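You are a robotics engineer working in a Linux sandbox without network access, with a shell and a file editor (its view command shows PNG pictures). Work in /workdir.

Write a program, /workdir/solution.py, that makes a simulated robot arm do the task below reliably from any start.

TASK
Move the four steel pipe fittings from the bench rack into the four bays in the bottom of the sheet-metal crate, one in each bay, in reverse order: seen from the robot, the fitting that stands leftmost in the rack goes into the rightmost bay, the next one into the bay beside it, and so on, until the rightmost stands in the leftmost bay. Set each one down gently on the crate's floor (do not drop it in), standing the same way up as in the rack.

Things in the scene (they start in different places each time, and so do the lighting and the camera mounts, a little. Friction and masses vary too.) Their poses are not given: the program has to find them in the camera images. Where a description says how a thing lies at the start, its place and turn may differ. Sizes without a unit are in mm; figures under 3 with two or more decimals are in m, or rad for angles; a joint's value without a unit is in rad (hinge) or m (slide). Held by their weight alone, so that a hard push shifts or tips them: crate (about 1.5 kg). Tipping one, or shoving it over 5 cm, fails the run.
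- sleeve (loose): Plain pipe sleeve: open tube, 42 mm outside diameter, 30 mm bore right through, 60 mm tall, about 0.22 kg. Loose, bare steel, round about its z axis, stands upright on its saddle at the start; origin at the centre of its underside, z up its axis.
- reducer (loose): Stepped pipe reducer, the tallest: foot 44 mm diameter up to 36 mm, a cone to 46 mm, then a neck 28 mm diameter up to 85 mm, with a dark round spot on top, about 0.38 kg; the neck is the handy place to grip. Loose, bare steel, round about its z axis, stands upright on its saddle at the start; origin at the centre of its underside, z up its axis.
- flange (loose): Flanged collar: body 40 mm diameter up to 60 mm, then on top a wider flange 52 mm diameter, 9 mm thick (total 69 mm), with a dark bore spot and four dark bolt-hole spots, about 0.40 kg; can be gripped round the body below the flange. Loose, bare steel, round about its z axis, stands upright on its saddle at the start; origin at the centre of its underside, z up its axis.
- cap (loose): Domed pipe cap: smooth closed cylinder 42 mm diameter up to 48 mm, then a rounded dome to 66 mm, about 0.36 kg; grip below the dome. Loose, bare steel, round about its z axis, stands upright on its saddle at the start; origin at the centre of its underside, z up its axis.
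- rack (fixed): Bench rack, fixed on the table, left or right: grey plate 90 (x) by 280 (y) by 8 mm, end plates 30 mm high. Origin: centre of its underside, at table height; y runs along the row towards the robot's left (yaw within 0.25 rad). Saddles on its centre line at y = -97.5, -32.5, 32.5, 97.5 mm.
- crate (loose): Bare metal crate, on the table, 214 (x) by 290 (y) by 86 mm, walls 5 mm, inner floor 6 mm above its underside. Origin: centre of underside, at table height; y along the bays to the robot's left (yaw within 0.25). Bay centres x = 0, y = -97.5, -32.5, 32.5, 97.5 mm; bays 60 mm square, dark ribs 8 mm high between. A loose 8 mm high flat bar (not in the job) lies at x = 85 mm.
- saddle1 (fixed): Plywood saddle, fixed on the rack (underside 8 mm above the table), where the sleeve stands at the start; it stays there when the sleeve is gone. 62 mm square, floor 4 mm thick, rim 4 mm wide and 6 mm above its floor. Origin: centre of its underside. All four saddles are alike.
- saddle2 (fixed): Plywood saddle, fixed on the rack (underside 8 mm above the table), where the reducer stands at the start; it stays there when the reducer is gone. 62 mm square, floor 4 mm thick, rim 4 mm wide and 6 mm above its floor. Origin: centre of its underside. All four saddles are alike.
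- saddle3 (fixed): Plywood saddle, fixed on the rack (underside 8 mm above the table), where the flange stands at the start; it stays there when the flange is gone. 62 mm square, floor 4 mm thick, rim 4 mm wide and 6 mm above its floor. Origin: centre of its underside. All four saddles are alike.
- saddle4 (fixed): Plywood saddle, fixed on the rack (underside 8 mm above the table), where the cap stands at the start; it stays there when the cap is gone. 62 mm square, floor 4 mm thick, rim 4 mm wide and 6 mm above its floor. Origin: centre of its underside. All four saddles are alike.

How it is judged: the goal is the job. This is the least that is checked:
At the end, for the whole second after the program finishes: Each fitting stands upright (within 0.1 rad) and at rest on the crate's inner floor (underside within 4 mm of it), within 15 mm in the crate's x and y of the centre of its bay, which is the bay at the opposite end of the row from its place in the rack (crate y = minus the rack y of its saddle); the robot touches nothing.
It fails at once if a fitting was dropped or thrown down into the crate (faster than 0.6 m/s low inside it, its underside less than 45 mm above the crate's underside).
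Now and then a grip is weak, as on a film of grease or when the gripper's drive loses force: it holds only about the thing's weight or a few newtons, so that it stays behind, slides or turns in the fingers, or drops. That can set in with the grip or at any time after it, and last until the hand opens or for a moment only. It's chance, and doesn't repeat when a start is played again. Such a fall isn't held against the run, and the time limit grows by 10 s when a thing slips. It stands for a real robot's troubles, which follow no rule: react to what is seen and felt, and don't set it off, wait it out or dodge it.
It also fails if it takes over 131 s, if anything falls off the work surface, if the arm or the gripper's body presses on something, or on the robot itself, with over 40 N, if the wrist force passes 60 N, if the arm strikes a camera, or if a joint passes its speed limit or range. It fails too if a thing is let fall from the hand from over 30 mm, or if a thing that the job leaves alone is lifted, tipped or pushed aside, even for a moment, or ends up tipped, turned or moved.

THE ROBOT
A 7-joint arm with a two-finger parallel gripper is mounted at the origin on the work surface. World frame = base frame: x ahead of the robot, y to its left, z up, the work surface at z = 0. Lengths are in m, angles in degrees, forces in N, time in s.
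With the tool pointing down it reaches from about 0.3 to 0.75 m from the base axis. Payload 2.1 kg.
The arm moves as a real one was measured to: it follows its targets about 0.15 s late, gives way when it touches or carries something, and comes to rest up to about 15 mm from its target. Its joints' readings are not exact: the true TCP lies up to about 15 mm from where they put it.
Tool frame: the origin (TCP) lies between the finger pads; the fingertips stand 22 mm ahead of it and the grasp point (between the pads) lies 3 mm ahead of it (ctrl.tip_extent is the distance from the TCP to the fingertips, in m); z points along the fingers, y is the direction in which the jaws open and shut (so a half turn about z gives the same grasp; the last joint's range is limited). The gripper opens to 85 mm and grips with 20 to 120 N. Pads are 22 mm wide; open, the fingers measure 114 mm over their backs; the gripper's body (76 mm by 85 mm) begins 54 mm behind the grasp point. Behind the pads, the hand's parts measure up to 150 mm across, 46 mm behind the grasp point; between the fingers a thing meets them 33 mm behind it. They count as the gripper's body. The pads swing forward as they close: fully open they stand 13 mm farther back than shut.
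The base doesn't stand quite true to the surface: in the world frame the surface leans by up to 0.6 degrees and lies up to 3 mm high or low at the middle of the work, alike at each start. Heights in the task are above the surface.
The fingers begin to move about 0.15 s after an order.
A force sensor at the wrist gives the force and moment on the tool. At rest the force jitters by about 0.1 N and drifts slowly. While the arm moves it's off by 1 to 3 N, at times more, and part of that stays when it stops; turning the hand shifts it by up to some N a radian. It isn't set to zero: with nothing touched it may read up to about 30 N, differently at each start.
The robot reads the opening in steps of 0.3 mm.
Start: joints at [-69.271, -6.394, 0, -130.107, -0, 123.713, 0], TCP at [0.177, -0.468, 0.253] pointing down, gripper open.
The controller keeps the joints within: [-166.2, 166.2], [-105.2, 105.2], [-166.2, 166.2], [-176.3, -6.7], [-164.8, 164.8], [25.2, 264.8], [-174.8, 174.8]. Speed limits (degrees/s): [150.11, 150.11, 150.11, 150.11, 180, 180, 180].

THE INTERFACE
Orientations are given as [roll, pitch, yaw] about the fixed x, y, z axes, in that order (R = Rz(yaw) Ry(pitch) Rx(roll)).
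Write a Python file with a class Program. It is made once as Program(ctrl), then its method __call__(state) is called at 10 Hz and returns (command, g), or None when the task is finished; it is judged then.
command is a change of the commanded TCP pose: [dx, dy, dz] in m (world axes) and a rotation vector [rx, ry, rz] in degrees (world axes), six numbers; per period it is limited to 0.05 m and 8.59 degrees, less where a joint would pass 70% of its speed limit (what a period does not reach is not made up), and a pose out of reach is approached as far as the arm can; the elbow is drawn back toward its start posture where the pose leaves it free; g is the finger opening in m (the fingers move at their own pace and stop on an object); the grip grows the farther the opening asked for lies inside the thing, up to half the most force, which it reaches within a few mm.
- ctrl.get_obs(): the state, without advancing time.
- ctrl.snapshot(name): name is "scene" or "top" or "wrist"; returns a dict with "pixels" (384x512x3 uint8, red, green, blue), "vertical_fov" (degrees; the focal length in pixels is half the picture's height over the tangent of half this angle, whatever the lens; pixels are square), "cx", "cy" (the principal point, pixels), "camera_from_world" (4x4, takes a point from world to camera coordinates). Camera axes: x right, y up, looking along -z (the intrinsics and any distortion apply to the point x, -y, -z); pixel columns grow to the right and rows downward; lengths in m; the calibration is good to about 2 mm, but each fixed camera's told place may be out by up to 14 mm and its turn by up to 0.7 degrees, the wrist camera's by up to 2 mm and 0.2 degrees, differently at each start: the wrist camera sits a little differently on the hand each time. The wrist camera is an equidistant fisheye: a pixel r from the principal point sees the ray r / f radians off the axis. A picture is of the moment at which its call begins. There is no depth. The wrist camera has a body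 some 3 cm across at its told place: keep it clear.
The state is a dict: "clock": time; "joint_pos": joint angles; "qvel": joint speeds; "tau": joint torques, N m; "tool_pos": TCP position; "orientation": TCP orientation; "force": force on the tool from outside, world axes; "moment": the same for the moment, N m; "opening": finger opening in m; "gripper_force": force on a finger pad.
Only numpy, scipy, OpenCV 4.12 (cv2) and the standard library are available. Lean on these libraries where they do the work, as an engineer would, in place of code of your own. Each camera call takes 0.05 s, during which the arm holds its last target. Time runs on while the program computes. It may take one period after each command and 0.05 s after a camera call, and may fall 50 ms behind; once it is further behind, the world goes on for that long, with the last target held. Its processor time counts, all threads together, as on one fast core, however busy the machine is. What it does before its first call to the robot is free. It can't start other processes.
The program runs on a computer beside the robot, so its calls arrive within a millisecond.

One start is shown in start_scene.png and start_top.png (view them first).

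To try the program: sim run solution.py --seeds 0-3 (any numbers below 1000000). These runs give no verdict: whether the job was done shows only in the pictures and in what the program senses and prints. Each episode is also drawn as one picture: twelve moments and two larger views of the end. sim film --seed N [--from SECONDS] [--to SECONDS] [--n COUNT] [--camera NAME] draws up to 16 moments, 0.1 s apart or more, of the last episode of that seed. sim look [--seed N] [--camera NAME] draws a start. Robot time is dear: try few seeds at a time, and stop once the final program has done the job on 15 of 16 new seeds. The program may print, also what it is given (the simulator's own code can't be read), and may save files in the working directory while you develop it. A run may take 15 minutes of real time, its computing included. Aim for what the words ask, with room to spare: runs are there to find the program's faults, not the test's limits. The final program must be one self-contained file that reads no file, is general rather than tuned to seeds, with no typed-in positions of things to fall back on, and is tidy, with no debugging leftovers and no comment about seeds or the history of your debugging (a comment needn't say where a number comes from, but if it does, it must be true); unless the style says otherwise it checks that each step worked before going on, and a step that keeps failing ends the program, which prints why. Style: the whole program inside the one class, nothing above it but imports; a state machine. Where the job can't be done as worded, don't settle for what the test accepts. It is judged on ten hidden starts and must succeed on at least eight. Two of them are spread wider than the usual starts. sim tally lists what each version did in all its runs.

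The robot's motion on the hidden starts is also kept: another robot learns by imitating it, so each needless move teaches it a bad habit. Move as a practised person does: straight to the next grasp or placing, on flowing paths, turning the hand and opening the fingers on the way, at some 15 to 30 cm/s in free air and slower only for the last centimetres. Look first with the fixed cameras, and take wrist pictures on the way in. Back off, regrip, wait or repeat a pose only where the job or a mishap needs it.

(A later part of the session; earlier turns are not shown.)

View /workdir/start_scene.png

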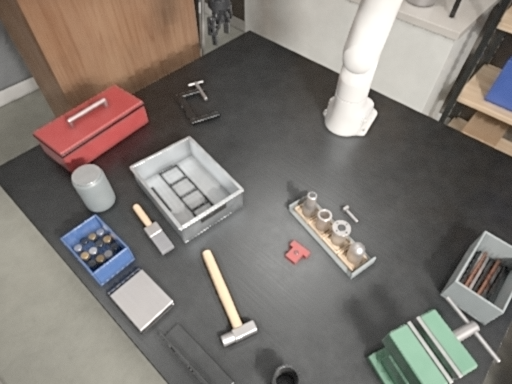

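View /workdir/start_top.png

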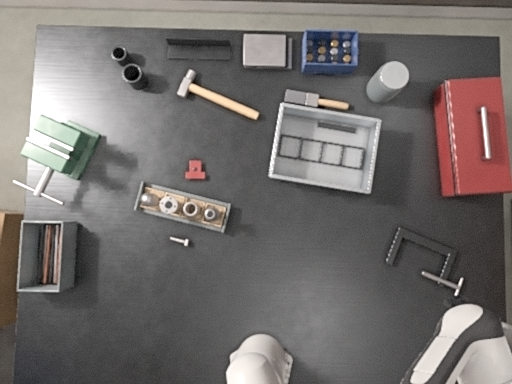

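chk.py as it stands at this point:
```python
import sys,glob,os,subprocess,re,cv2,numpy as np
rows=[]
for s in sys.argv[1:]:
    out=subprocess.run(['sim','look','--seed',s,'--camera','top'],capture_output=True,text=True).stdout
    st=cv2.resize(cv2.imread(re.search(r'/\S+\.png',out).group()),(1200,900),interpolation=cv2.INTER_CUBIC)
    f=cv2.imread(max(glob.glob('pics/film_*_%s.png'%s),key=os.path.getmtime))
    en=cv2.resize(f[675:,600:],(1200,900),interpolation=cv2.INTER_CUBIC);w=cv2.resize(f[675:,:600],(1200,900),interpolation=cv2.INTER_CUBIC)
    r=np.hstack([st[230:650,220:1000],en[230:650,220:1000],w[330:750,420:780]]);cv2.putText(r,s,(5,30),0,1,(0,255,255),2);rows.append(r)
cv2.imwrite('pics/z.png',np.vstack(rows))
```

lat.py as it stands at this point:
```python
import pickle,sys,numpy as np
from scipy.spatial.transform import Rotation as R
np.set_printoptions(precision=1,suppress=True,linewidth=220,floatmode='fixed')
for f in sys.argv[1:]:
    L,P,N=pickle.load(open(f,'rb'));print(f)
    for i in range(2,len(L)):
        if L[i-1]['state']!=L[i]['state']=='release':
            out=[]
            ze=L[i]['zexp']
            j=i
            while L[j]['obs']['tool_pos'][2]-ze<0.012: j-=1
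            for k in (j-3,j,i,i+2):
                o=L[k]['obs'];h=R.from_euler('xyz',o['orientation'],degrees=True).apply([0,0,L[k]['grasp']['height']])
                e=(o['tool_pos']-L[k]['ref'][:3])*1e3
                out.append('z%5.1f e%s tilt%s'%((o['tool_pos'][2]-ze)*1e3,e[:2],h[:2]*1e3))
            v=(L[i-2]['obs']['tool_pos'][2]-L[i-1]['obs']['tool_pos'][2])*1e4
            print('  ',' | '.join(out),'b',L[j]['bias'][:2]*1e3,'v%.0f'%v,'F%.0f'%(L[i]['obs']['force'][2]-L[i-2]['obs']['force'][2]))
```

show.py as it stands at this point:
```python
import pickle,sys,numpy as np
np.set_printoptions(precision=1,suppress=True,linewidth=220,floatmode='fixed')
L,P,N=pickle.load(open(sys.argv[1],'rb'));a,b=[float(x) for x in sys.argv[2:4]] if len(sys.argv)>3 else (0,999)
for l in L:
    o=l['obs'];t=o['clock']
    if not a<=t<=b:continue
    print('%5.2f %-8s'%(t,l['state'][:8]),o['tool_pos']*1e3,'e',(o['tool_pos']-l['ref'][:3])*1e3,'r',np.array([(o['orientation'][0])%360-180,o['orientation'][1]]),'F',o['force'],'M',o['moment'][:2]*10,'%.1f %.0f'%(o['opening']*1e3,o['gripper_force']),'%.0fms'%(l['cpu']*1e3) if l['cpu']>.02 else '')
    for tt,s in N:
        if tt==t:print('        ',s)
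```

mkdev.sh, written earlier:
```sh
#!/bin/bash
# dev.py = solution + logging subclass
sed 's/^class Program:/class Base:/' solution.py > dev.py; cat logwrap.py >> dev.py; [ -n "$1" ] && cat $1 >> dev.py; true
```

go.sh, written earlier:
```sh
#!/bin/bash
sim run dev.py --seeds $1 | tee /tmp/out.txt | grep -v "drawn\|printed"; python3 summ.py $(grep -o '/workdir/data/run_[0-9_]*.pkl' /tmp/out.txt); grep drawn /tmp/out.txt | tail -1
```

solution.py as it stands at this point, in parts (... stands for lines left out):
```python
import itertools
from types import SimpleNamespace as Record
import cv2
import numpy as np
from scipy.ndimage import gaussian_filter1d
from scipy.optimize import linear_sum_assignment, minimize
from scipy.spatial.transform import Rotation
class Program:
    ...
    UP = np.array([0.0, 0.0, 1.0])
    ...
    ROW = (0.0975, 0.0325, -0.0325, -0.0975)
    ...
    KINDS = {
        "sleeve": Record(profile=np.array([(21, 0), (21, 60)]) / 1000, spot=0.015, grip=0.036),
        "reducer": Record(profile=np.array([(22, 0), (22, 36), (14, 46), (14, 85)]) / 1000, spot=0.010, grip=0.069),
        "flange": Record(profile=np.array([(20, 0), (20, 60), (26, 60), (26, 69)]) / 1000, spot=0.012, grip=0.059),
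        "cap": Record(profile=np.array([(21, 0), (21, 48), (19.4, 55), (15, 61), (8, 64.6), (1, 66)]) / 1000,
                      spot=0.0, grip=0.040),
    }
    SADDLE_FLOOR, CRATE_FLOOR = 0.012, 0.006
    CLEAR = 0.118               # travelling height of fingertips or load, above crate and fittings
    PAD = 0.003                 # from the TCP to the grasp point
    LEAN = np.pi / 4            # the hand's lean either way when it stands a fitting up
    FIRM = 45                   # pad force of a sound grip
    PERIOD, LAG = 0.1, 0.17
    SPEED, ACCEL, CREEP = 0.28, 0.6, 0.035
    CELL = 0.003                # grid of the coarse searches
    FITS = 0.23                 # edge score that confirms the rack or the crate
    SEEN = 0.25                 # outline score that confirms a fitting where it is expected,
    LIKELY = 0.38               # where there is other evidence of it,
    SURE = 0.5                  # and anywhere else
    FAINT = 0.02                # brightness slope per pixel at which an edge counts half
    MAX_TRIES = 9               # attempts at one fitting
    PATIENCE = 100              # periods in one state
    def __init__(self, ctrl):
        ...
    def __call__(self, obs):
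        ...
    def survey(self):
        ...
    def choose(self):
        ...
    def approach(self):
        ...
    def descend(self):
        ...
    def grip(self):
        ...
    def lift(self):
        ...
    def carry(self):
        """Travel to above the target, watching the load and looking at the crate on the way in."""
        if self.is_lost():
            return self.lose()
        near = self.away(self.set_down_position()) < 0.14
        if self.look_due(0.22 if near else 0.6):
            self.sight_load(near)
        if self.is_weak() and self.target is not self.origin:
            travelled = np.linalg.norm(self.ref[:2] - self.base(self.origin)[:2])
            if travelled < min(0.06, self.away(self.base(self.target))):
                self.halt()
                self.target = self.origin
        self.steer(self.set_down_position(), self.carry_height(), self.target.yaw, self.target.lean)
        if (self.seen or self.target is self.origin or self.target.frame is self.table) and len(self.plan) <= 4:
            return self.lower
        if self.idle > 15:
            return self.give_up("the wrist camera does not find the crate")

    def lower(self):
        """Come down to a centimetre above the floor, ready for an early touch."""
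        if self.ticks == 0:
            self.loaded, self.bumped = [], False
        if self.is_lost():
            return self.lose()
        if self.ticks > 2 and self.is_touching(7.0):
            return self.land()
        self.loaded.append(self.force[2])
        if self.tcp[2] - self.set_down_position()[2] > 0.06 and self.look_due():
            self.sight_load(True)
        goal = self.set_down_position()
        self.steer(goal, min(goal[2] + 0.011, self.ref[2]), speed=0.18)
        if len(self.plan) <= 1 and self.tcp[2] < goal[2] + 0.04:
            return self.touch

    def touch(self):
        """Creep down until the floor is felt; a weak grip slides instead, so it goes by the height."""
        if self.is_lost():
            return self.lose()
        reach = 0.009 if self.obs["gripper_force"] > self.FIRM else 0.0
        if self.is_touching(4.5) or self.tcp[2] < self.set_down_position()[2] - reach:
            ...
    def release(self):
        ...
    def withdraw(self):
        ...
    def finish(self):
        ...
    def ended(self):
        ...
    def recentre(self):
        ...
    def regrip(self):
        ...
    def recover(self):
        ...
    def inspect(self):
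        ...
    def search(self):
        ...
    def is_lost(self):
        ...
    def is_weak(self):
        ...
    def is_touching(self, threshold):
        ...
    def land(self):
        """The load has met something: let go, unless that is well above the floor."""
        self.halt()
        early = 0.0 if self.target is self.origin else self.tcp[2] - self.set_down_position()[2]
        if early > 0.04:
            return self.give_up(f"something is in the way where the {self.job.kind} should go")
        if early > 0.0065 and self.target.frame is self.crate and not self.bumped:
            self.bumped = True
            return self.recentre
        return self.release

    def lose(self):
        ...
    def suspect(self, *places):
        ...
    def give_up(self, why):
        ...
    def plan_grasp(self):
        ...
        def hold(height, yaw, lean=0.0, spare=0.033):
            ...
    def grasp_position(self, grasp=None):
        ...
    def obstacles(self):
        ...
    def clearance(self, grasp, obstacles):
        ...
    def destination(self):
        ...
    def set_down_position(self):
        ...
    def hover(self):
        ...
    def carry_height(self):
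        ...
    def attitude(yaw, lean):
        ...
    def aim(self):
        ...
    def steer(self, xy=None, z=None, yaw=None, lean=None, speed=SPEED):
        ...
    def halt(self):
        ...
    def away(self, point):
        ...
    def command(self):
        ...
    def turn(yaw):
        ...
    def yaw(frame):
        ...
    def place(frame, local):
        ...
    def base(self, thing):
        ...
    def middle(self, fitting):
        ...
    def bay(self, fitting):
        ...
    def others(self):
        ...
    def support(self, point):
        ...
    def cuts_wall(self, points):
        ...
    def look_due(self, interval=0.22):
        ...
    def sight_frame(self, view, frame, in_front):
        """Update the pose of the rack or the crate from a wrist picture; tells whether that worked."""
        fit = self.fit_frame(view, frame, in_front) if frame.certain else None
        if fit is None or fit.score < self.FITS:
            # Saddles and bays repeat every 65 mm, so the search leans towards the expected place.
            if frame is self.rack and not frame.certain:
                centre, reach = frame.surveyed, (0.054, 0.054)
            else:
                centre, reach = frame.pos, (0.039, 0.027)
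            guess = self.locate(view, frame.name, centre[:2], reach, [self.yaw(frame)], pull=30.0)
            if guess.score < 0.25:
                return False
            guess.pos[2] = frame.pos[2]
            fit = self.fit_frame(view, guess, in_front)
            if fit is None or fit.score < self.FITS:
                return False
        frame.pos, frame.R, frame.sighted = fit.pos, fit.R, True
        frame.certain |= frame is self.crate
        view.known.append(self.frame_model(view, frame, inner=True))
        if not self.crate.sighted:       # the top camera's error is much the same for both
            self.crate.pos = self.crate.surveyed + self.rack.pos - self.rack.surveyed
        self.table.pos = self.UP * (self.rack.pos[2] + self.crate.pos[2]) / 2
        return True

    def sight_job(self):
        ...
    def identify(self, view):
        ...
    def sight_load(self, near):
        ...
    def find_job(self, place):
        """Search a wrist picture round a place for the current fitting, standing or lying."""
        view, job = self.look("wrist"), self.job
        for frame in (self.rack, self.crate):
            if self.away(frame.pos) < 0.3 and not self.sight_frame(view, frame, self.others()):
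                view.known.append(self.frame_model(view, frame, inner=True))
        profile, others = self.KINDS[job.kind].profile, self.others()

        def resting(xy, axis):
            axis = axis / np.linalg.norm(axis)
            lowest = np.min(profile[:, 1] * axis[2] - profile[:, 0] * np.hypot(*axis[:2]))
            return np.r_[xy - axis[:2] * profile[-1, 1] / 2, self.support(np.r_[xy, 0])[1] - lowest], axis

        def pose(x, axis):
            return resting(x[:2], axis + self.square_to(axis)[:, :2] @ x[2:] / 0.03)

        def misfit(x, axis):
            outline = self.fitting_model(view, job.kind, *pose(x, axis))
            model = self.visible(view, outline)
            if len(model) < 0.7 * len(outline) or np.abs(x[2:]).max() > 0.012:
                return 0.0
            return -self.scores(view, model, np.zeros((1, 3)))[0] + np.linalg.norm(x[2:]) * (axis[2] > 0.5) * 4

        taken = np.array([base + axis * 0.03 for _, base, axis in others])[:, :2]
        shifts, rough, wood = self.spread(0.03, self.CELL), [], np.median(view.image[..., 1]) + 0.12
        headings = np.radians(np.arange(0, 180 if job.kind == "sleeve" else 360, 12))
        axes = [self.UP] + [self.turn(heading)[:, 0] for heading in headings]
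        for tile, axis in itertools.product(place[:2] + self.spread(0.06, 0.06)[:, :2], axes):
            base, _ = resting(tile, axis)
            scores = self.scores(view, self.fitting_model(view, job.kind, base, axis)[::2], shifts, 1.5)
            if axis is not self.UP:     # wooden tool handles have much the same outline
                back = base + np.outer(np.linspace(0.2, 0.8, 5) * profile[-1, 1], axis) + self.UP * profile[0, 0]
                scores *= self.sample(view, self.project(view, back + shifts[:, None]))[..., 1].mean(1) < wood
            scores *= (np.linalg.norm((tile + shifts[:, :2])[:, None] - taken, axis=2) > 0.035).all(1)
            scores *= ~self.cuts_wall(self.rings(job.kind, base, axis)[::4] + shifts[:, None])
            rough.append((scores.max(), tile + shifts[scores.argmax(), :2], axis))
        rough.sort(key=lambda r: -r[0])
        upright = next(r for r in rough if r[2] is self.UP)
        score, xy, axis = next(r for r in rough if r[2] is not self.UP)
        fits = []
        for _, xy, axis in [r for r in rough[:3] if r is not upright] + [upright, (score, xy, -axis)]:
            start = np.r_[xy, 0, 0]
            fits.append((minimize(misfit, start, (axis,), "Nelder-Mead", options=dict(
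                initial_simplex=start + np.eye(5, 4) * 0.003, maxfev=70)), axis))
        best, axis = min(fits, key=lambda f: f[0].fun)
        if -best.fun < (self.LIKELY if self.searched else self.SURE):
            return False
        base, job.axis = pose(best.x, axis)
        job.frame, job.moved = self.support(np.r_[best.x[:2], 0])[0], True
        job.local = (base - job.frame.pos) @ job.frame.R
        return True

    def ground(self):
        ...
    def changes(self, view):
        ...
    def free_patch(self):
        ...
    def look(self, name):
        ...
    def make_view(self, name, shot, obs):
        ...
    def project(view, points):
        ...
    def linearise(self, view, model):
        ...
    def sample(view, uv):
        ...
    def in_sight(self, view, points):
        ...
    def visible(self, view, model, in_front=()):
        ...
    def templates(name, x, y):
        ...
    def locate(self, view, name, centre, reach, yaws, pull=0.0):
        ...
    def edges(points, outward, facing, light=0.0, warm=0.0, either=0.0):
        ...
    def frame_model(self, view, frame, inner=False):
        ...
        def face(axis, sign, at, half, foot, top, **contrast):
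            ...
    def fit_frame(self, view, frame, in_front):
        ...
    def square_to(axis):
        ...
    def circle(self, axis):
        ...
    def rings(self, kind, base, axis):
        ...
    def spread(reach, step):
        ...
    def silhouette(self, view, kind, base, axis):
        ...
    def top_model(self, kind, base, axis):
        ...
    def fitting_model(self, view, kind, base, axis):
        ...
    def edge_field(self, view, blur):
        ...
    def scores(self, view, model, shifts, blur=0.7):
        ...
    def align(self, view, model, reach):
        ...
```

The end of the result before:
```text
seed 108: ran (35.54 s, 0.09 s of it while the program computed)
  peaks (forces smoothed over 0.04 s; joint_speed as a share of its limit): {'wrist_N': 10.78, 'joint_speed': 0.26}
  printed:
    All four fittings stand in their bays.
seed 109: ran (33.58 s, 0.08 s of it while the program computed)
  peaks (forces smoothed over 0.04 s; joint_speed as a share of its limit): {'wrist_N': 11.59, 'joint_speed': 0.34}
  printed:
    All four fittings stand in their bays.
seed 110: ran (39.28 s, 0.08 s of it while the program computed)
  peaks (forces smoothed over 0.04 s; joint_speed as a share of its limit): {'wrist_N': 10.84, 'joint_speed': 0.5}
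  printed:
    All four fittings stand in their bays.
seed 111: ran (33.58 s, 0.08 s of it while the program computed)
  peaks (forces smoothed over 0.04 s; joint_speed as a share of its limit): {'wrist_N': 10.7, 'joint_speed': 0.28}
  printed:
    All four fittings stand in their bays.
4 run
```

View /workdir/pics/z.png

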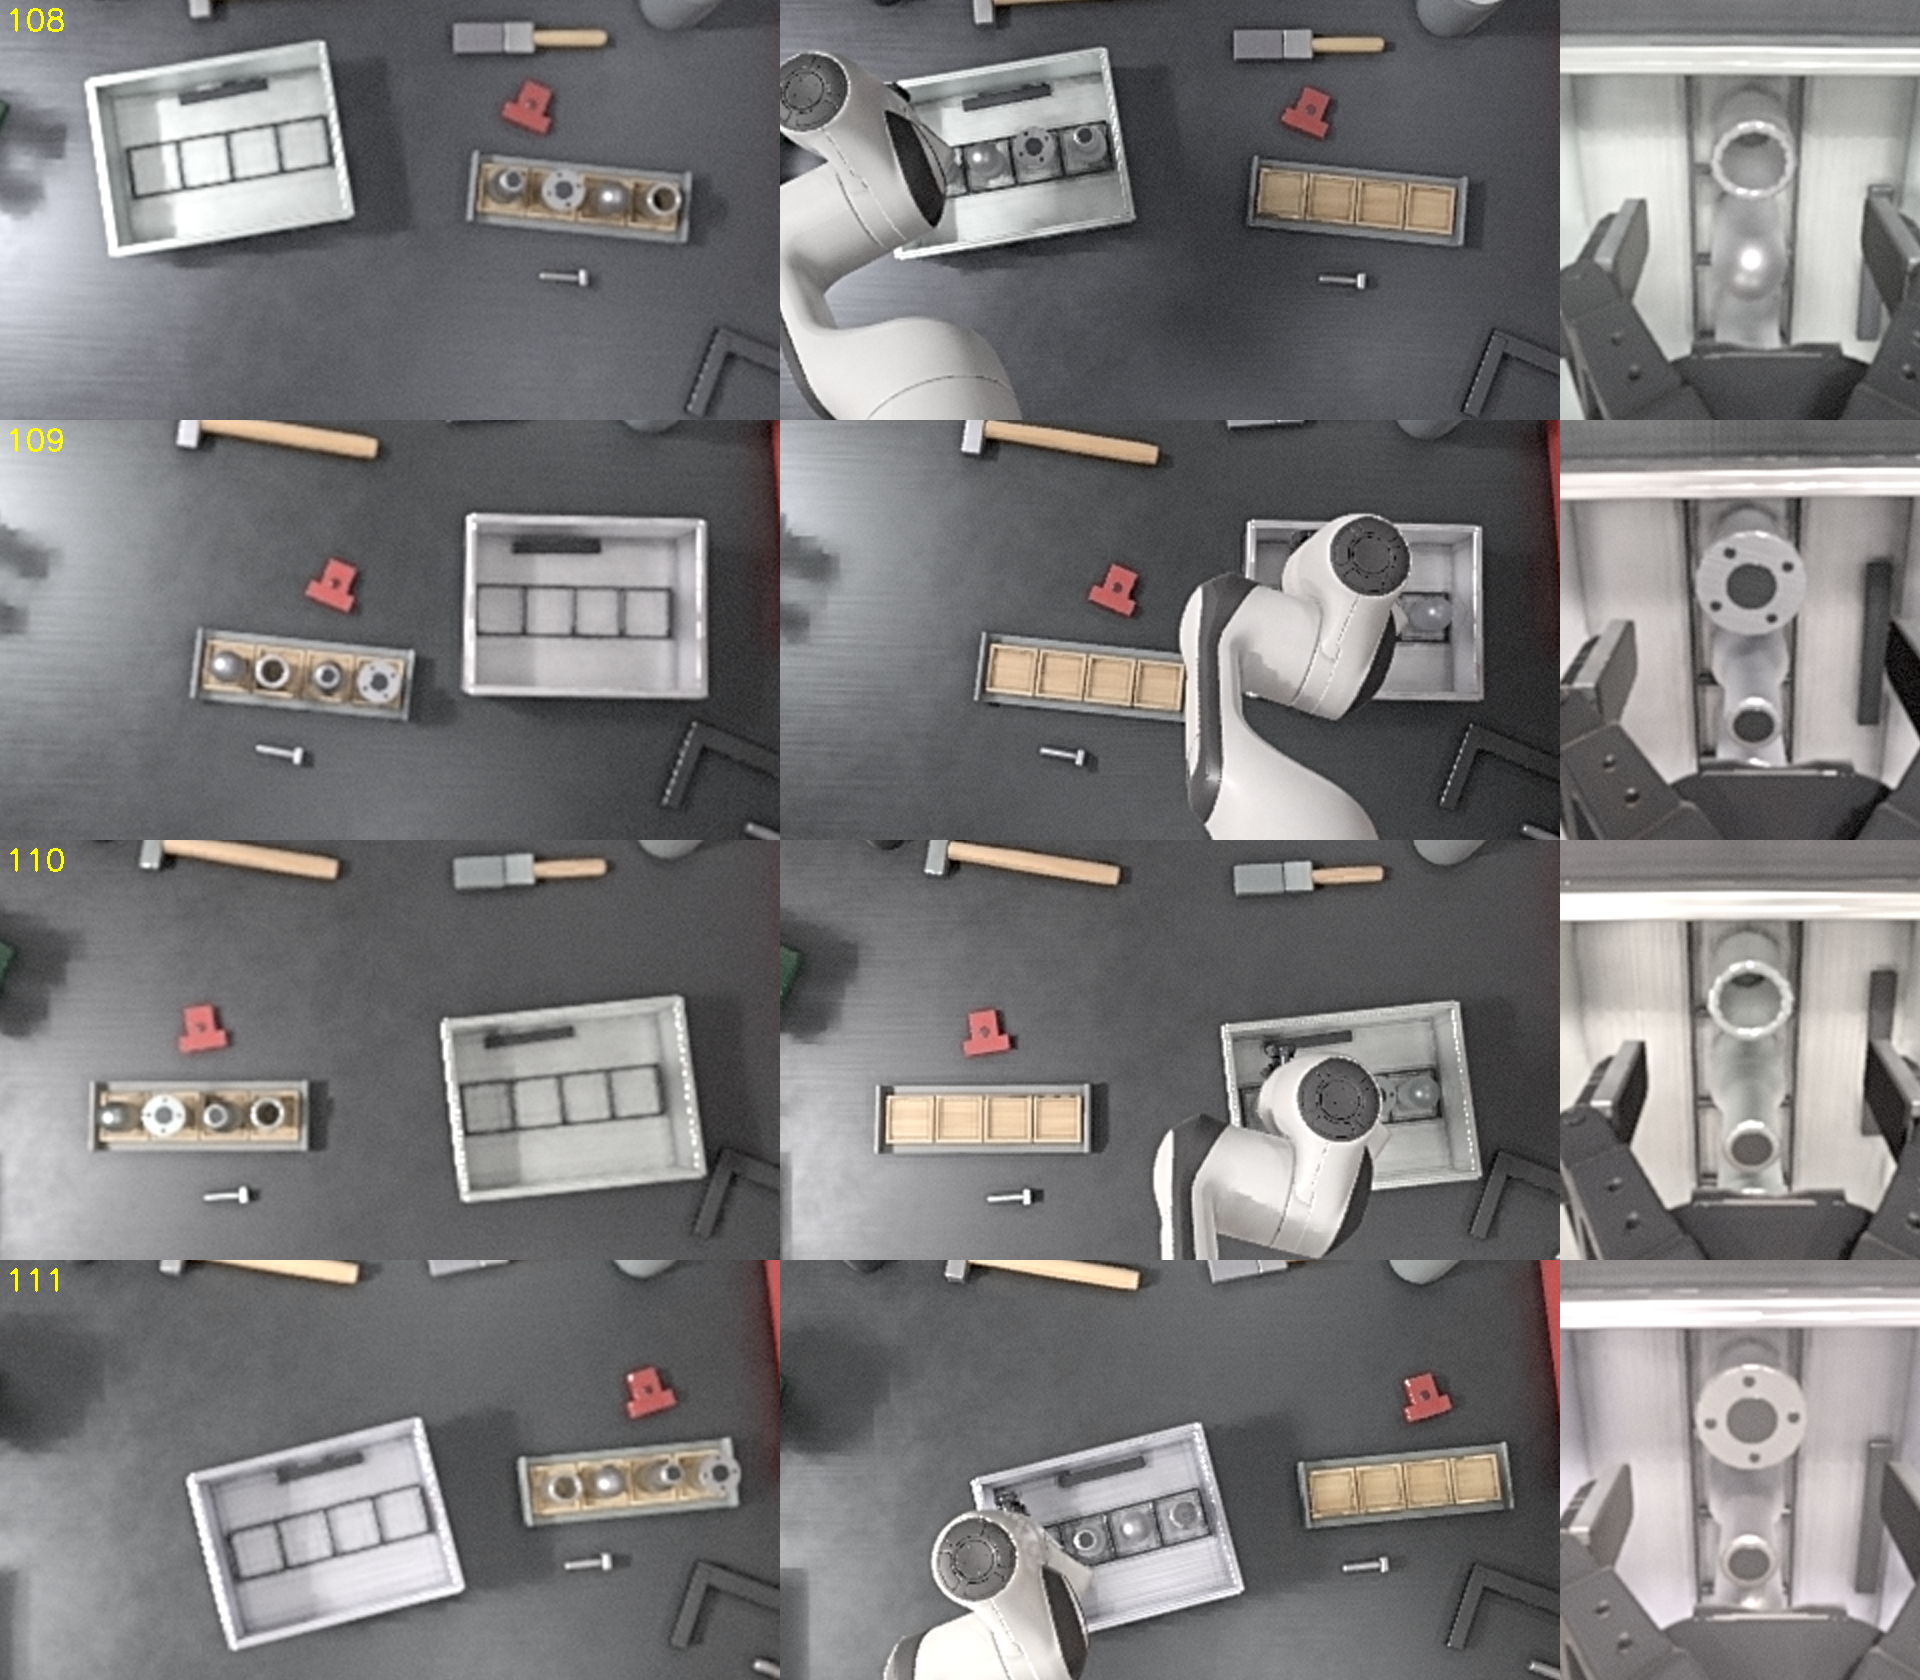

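```bash
cd /workdir && sim run solution.py --seeds 112-115 | grep -v drawn; python3 chk.py 112 113 114 115; sim tally | tail -4
```

View /workdir/pics/z.png

```text
seed 112: ran (34.35 s, 0.1 s of it while the program computed)
  peaks (forces smoothed over 0.04 s; joint_speed as a share of its limit): {'wrist_N': 8.43, 'joint_speed': 0.28}
  printed:
    All four fittings stand in their bays.
seed 113: ran (39.56 s, 0.11 s of it while the program computed)
  peaks (forces smoothed over 0.04 s; joint_speed as a share of its limit): {'wrist_N': 8.09, 'joint_speed': 0.25}
  printed:
    All four fittings stand in their bays.
seed 114: ran (67.45 s, 1.2 s of it while the program computed)
  peaks (forces smoothed over 0.04 s; joint_speed as a share of its limit): {'wrist_N': 26.31, 'joint_speed': 0.55}
  printed:
    All four fittings stand in their bays.
seed 115: ran (37.49 s, 0.09 s of it while the program computed)
  peaks (forces smoothed over 0.04 s; joint_speed as a share of its limit): {'wrist_N': 9.27, 'joint_speed': 0.34}
  printed:
    All four fittings stand in their bays.
4 run
version 11, dev.py: 2 runs, on seeds 11,19; peak wrist force 9 N, highest fall 0 mm, largest shift of a thing to be left alone 0 mm
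version 12, dev.py: 2 runs, on seeds 20-21; peak wrist force 10 N, highest fall 82 mm, largest shift of a thing to be left alone 0 mm
version 13, dev.py: 1 runs, on seeds 20; peak wrist force 11 N, highest fall 93 mm, largest shift of a thing to be left alone 0 mm
version 14, solution.py as it stands: 16 runs, on seeds 100-115; peak wrist force 26 N, highest fall 15 mm, largest shift of a thing to be left alone 0 mm
```

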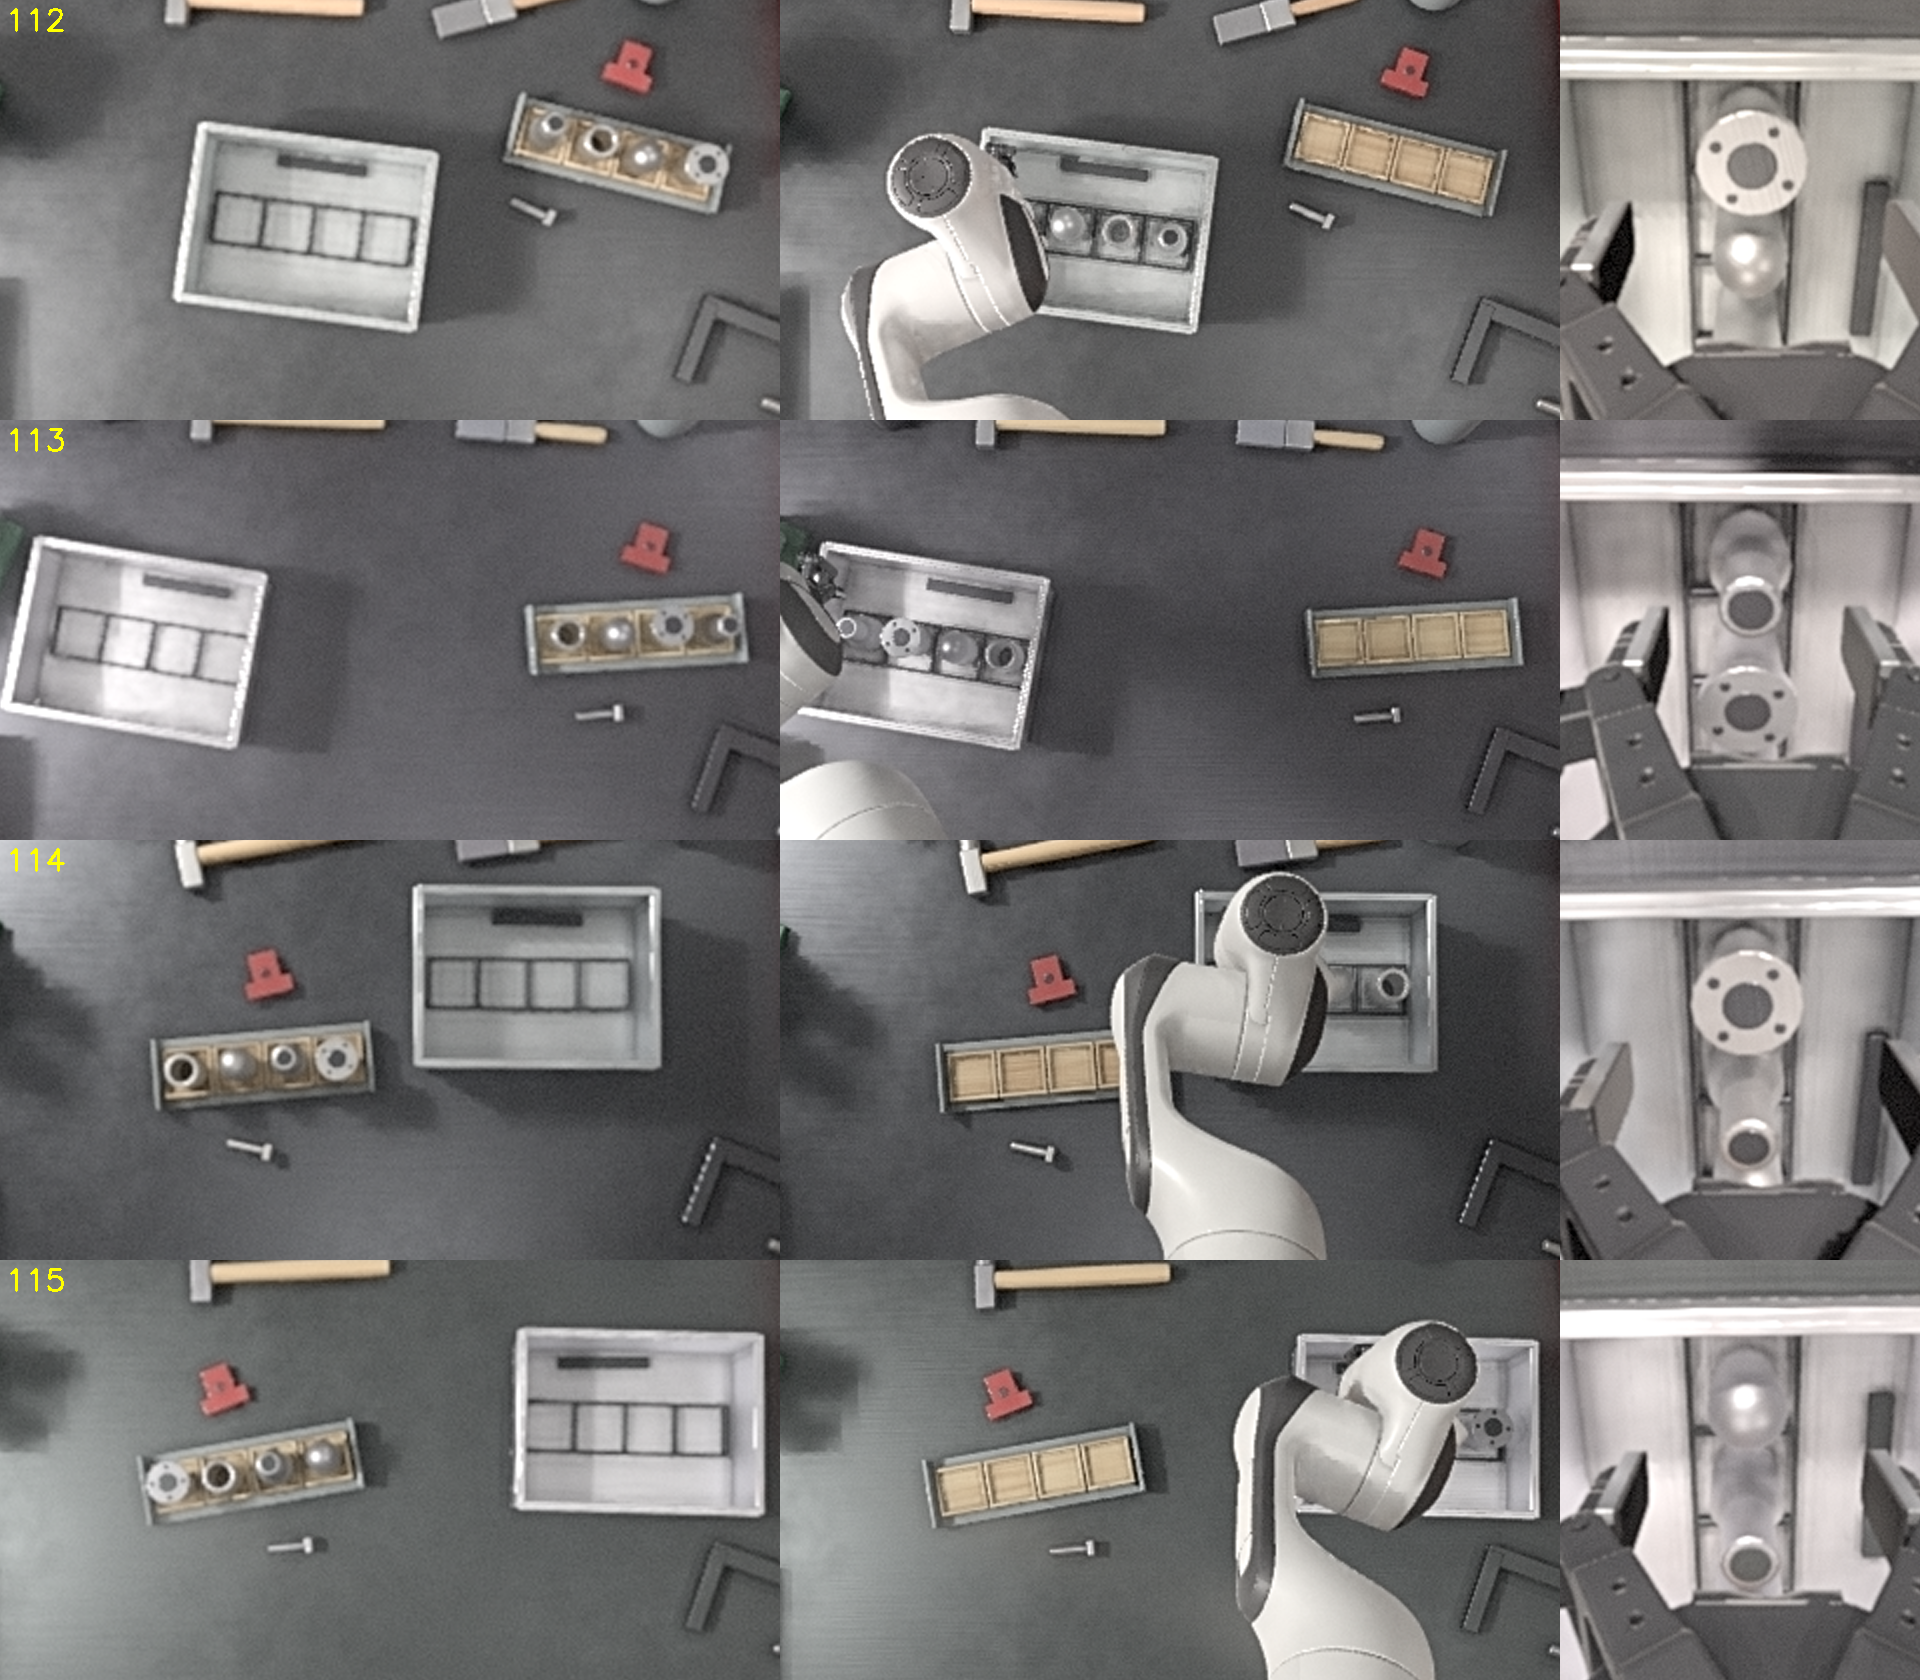

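```bash
cd /workdir && ls -t pics/film_*_114.png | head -1 | xargs -I{} cp {} pics/z2.png; sim film --seed 114 --from 9 --to 30 --n 16 --camera wrist
```

View /workdir/pics/z2.png

```text
picture: /workdir/pics/part_3_114.png
```

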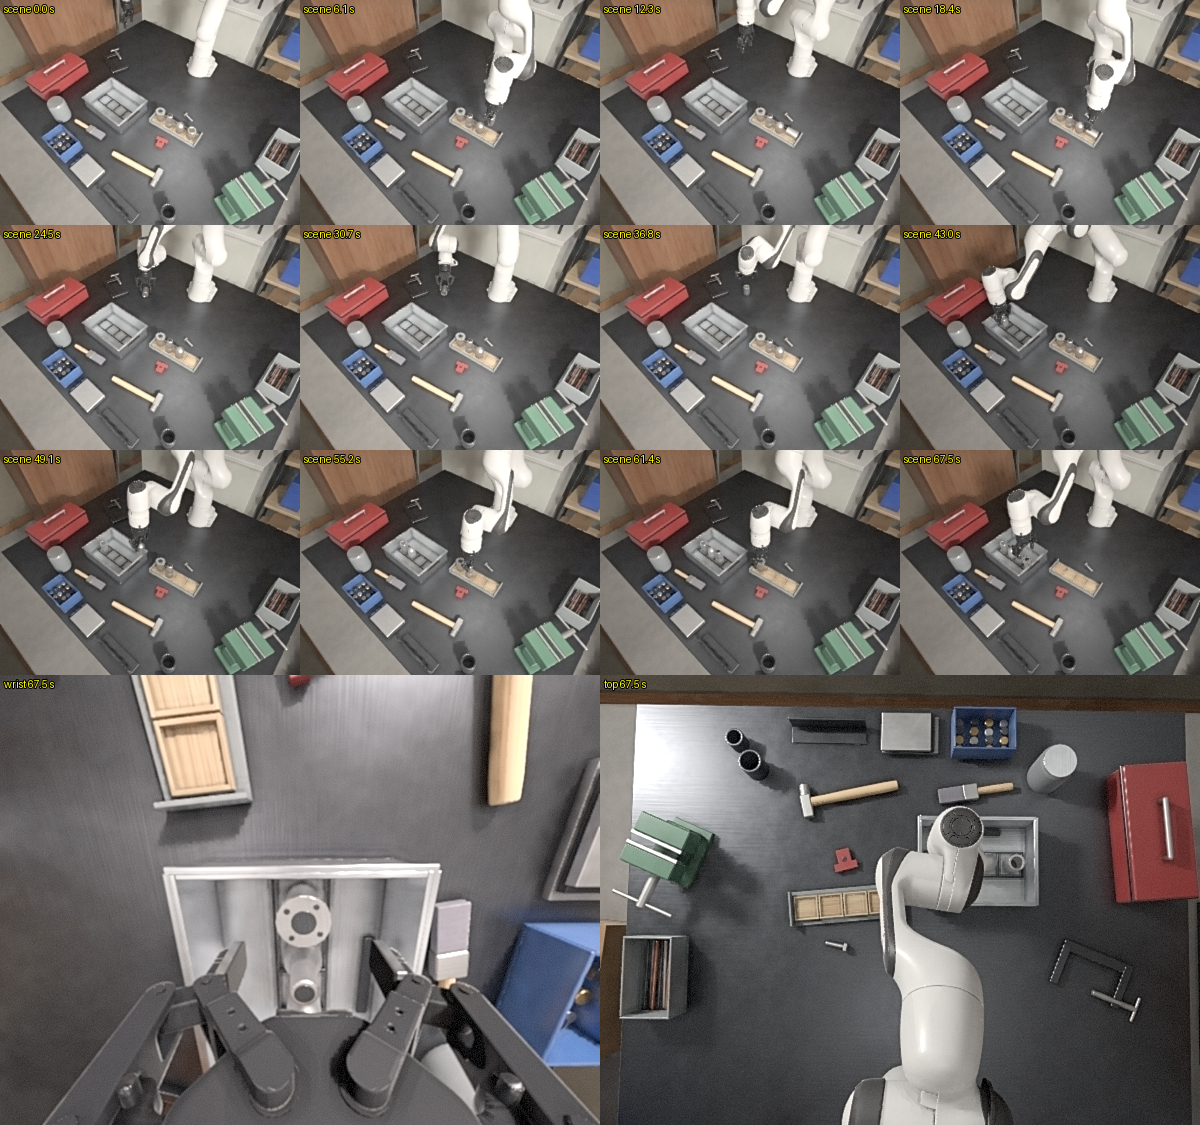

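```bash
cd /workdir && sim film --seed 114 --from 3.6 --to 7.4 --n 16 --camera wrist; cp $(ls -t pics/part_*_114.png | head -1) pics/z2.png
```

View /workdir/pics/z2.png

```text
picture: /workdir/pics/part_4_114.png
```

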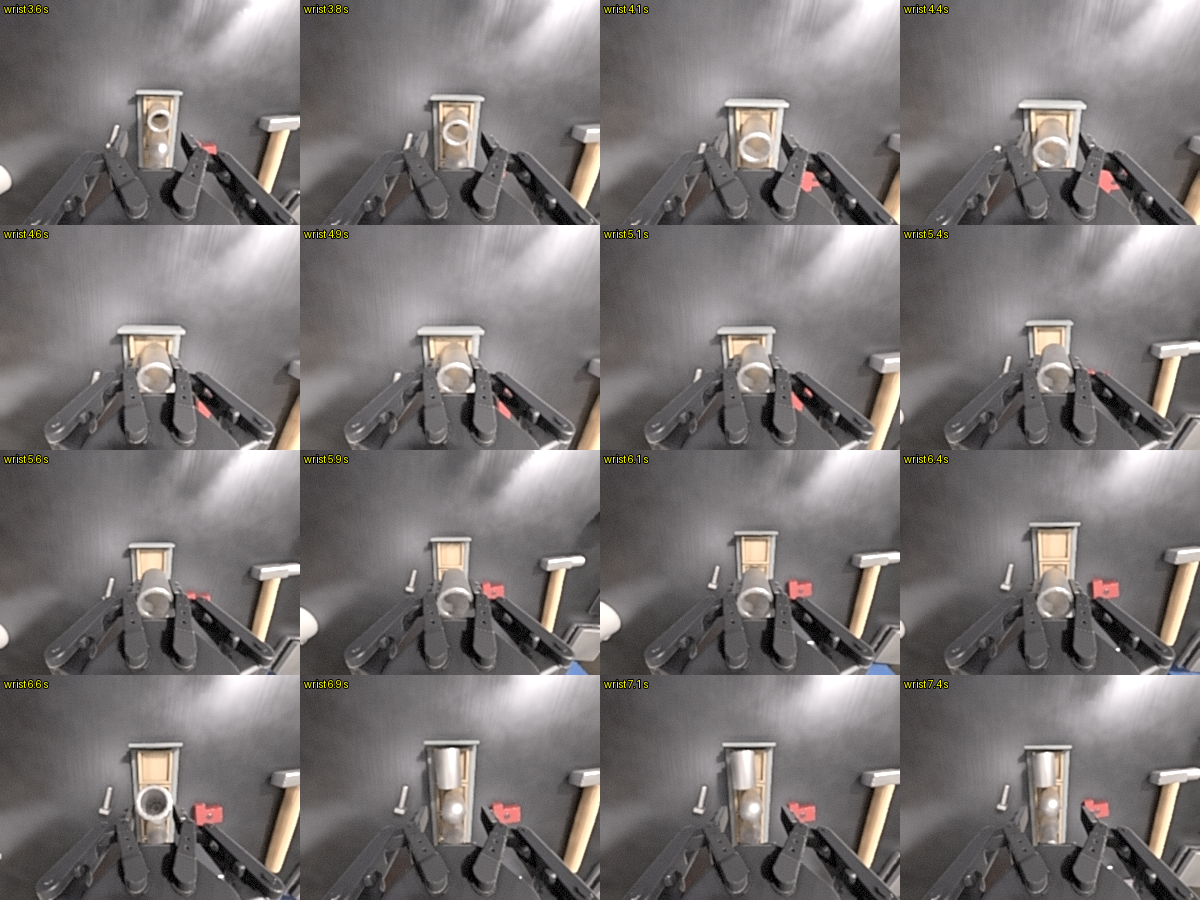

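```bash
cd /workdir && cp solution.py old3.py && python3 - <<'E'
s=open('solution.py').read()
def rep(a,b):
    global s
    assert s.count(a)==1,a
    s=s.replace(a,b)
rep('''        self.steer(self.set_down_position(), self.carry_height(), self.target.yaw, self.target.lean)
        if (self.seen or self.target is self.origin or self.target.frame is self.table) and len(self.plan) <= 4:
            return self.lower
        if self.idle > 15:
            return self.give_up("the wrist camera does not find the crate")
''','''        goal = self.set_down_position()
        self.steer(goal, self.carry_height(), self.target.yaw, self.target.lean)
        if self.target is self.origin:
            # A hand that has turned back swings out over the neighbours first.
            if len(self.plan) <= 1 and (self.away(goal) < 0.012 or self.idle > 6):
                return self.lower
        elif (self.seen or self.target.frame is self.table) and len(self.plan) <= 4:
            return self.lower
        if self.idle > 15:
            return self.give_up("the wrist camera does not find the crate")
''')
rep('''        """The load has met something: let go, unless that is well above the floor."""
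        self.halt()
        early = 0.0 if self.target is self.origin else self.tcp[2] - self.set_down_position()[2]
        if early > 0.04:
''','''        """The load has met something: let go, unless that is higher than a slide in the fingers explains."""
        self.halt()
        early = self.tcp[2] - self.set_down_position()[2]
        if early > 0.045:
''')
rep('''        base, job.axis = pose(best.x, axis)
''','''        base, axis = pose(best.x, axis)
        if job.kind == "sleeve" and axis[2] < 0.7:
            # Its ends look alike: keep to the one taken for the top so far, or else the one that fell outwards.
            if axis @ (job.axis if job.axis[2] < 0.7 else np.r_[best.x[:2] - self.base(job)[:2], 0]) < 0:
                base, axis = base + axis * profile[-1, 1], -axis
        job.axis = axis
''')
rep('''        if not self.crate.sighted:       # the top''','''        if not self.crate.sighted:      # the top''')
open('solution.py','w').write(s)
E
cat > /tmp/ex.py <<'E'

class Program(Program):
    """pretends that the grip weakens once per fitting, at various distances from the saddle"""
    def is_weak(s):
        if not hasattr(s,'inj'): s.inj={0:.036,1:.02,2:.008,3:.03}
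        i=[f is s.job for f in s.fittings].index(True)
        if s.state==s.carry and i in s.inj and np.linalg.norm(s.ref[:2]-s.base(s.origin)[:2])>s.inj[i]:
            del s.inj[i]; s.note('DROP fake weak',np.linalg.norm(s.ref[:2]-s.base(s.origin)[:2])); return True
        return super().is_weak()
E
./mkdev.sh /tmp/ex.py; ./go.sh 114; F=$(grep -o '/workdir/data/run_[0-9_]*.pkl' /tmp/out.txt); python3 lat.py $F; python3 show.py $F 5.5 11 | cut -c1-150
```

```text
seed 114: ran (8.92 s, 0.07 s of it while the program computed)
  peaks (forces smoothed over 0.04 s; joint_speed as a share of its limit): {'wrist_N': 35.54, 'joint_speed': 0.35}
    Stopped: something is in the way where the sleeve should go.
    log /workdir/data/run_222744_7256.pkl
1 run
/workdir/data/run_222744_7256.pkl 7.6 s
   appro@0.0 desce@3.1 grip@4.2 lift@4.6 carry@5.1 lower@6.5 ended@7.6
   grip [ 3.5  0.1 -3.9]  set
  
   5.1 load sleeve SLID 0.38/0.46@[ 2. -1.  8.] 0.33/0.51@[-2. -2. 12.] 0.32/0.32@[ 2. -2.  0.] 0.16/0.56@[ 2. -2. 26.] 0.16/0.23@[ 2.  1. 38.]
   5.6 load sleeve SLID 0.32/0.32@[-2. -2.  2.] 0.37/0.37@[-2. -1.  0.] 0.30/0.30@[-2. -2.  0.] 0.49/0.58@[-2. -1. 10.] 0.35/0.35@[-1. -2.  0.]
   5.9 load sleeve SLID 0.42/0.46@[ 0.  1. 14.] 0.48/0.48@[ 0. -2.  0.] 0.19/0.20@[-1.  0. 24.] 0.58/0.58@[ 1. -1.  2.] 0.27/0.27@[ 1. -1.  1.]
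   6.1 load sleeve SLID 0.42/0.47@[-2.  1. 39.] 0.54/0.57@[-2.  1. 39.] 0.35/0.41@[-2.  2. 39.] 0.54/0.68@[-1.  1. 16.] 0.37/0.37@[-2. -2.  1.]
   6.1 DROP fake weak 0.042854131488019
   6.9 load sleeve SLID 0.45/0.45@[-2.  2. 39.] 0.40/0.53@[-2.  1. 35.] 0.54/0.54@[ 1. -1.  0.] 0.39/0.61@[-2.  2. 39.] 0.51/0.56@[ 1.  2. 17.]
   7.4 load sleeve SLID 0.37/0.37@[ 2. -2.  0.] 0.52/0.52@[-2. -2.  4.] 0.31/0.31@[-2. -2. -0.] 0.51/0.52@[ 1. -2.  8.] 0.36/0.36@[ 2. -2.  0.]
   min align [(0.52, 'sleeve', 'rack'), (0.53, 'sleeve', 'rack'), (0.57, 'sleeve', 'rack')] min fit [0.44, 0.52, 0.52] max cpu 148
seed 114 drawn, picture: /workdir/pics/film_66_114.png
/workdir/data/run_222744_7256.pkl
 5.53 carry    [488.4 258.9 119.8] e [  0.8   6.3 -36.6] r [ 0.5 -0.3] F [ 0.0  0.6 -1.3] M [-0.0  0.4] 40.3 63 
 5.62 carry    [488.1 256.8 124.7] e [ -0.0   8.5 -45.7] r [ 0.5 -0.3] F [-0.2  0.9 -1.5] M [ 0.3 -0.2] 40.3 63 45ms
         load sleeve SLID 0.32/0.32@[-2. -2.  2.] 0.37/0.37@[-2. -1.  0.] 0.30/0.30@[-2. -2.  0.] 0.49/0.58@[-2. -1. 10.] 0.35/0.35@[-1. -2.  0.]
 5.78 carry    [489.7 251.8 143.4] e [  0.7  10.7 -37.4] r [ 0.7 -0.3] F [ 1.0  0.0 -0.3] M [-0.2 -0.6] 40.3 63 
 5.88 carry    [489.6 248.3 157.7] e [ -0.7  18.0 -28.9] r [ 0.9 -0.4] F [ 0.6 -0.3 -0.5] M [ 0.5 -0.1] 40.3 63 66ms
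         load sleeve SLID 0.42/0.46@[ 0.  1. 14.] 0.48/0.48@[ 0. -2.  0.] 0.19/0.20@[-1.  0. 24.] 0.58/0.58@[ 1. -1.  2.] 0.27/0.27@[ 1. -1.  1.]
 6.03 carry    [489.6 240.3 176.1] e [ -2.2  22.8 -13.1] r [ 1.0 -0.7] F [1.2 1.0 0.4] M [0.1 0.1] 40.3 63 
 6.12 carry    [490.6 233.6 182.6] e [-2.5 26.7 -8.4] r [ 0.9 -0.8] F [ 0.1  1.1 -0.3] M [1.1 0.4] 40.3 63 61ms
         load sleeve SLID 0.42/0.47@[-2.  1. 39.] 0.54/0.57@[-2.  1. 39.] 0.35/0.41@[-2.  2. 39.] 0.54/0.68@[-1.  1. 16.] 0.37/0.37@[-2. -2.  1.]
         DROP fake weak 0.042854131488019
 6.28 carry    [494.5 217.9 185.9] e [ 0.5 18.3 -7.5] r [ 0.6 -0.9] F [ 1.3 -0.1  0.2] M [-0.6 -0.7] 40.3 63 
 6.38 carry    [496.0 209.6 185.9] e [  1.5  14.8 -10.1] r [ 0.5 -0.9] F [ 0.3  0.6 -1.4] M [ 0.2 -0.4] 40.3 63 60ms
         load sleeve  0.44/0.44@[-0.  2.  4.] 0.52/0.57@[-2.  2. 11.] 0.35/0.35@[-2.  2.  0.] 0.45/0.55@[-2.  2. 17.] 0.26/0.26@[ 2. -0. -0.]
 6.53 lower    [497.2 199.5 187.7] e [ 2.5  6.4 -6.3] r [ 0.4 -0.9] F [ 0.7 -0.3 -0.7] M [-0.5 -0.6] 40.3 63 
 6.62 lower    [497.2 196.1 190.4] e [2.6 2.9 4.9] r [ 0.4 -0.9] F [ 0.8  0.3 -1.1] M [ 0.2 -0.3] 40.3 63 52ms
         load sleeve  0.42/0.43@[1. 2. 5.] 0.35/0.40@[-2.  2. 11.] 0.45/0.45@[ 1.  2. -0.] 0.39/0.49@[-2.  2. 22.] 0.47/0.47@[ 2. -0.  0.]
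 6.78 lower    [495.8 193.4 192.9] e [ 1.3  0.2 21.6] r [ 0.5 -1.0] F [ 0.9  0.2 -0.3] M [ 0.0 -0.5] 40.3 63 
 6.88 lower    [492.7 192.7 190.3] e [-1.9  0.6 34.7] r [ 0.1 -1.1] F [0.9 0.6 0.0] M [ 0.6 -0.9] 40.3 63 66ms
         load sleeve SLID 0.45/0.45@[-2.  2. 39.] 0.40/0.53@[-2.  1. 35.] 0.54/0.54@[ 1. -1.  0.] 0.39/0.61@[-2.  2. 39.] 0.51/0.56@[ 1.  2. 17.]
 7.03 lower    [483.8 190.5 178.5] e [-11.7   1.7  35.7] r [-1.1 -1.4] F [ 0.2  0.4 -0.3] M [0.3 0.2] 40.3 63 
 7.12 lower    [482.4 189.9 168.3] e [-14.0   4.4  38.4] r [-1.3 -1.2] F [0.1 1.3 0.5] M [ 0.7 -0.2] 40.3 63 65ms
         load sleeve  0.35/0.35@[-2. -0.  0.] 0.43/0.46@[-1. -1. 15.] 0.20/0.23@[-2. -2. 19.] 0.44/0.47@[ 2. -2. 11.] 0.25/0.25@[2. 1. 0.]
 7.28 lower    [484.8 187.5 148.5] e [-11.7   3.2  34.3] r [-1.4 -0.8] F [ 1.1  0.1 -1.2] M [ 0.4 -0.9] 40.3 63 
 7.38 lower    [487.5 185.7 137.3] e [-8.8  2.2 42.3] r [-1.5 -0.5] F [ 0.5  1.1 -0.6] M [ 0.1 -1.0] 40.3 63 50ms
         load sleeve SLID 0.37/0.37@[ 2. -2.  0.] 0.52/0.52@[-2. -2.  4.] 0.31/0.31@[-2. -2. -0.] 0.51/0.52@[ 1. -2.  8.] 0.36/0.36@[ 2. -2.  0.]
 7.53 lower    [490.6 184.0 119.5] e [-5.7  3.0 45.1] r [-1.5 -0.2] F [ 0.4  0.1 -0.8] M [-0.1 -1.2] 40.3 63 
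 7.62 ended    [495.4 186.1 113.6] e [-0.9  5.1 39.2] r [-0.7  0.1] F [ 0.5  2.1 16.4] M [6.9 4.5] 40.3 64
```

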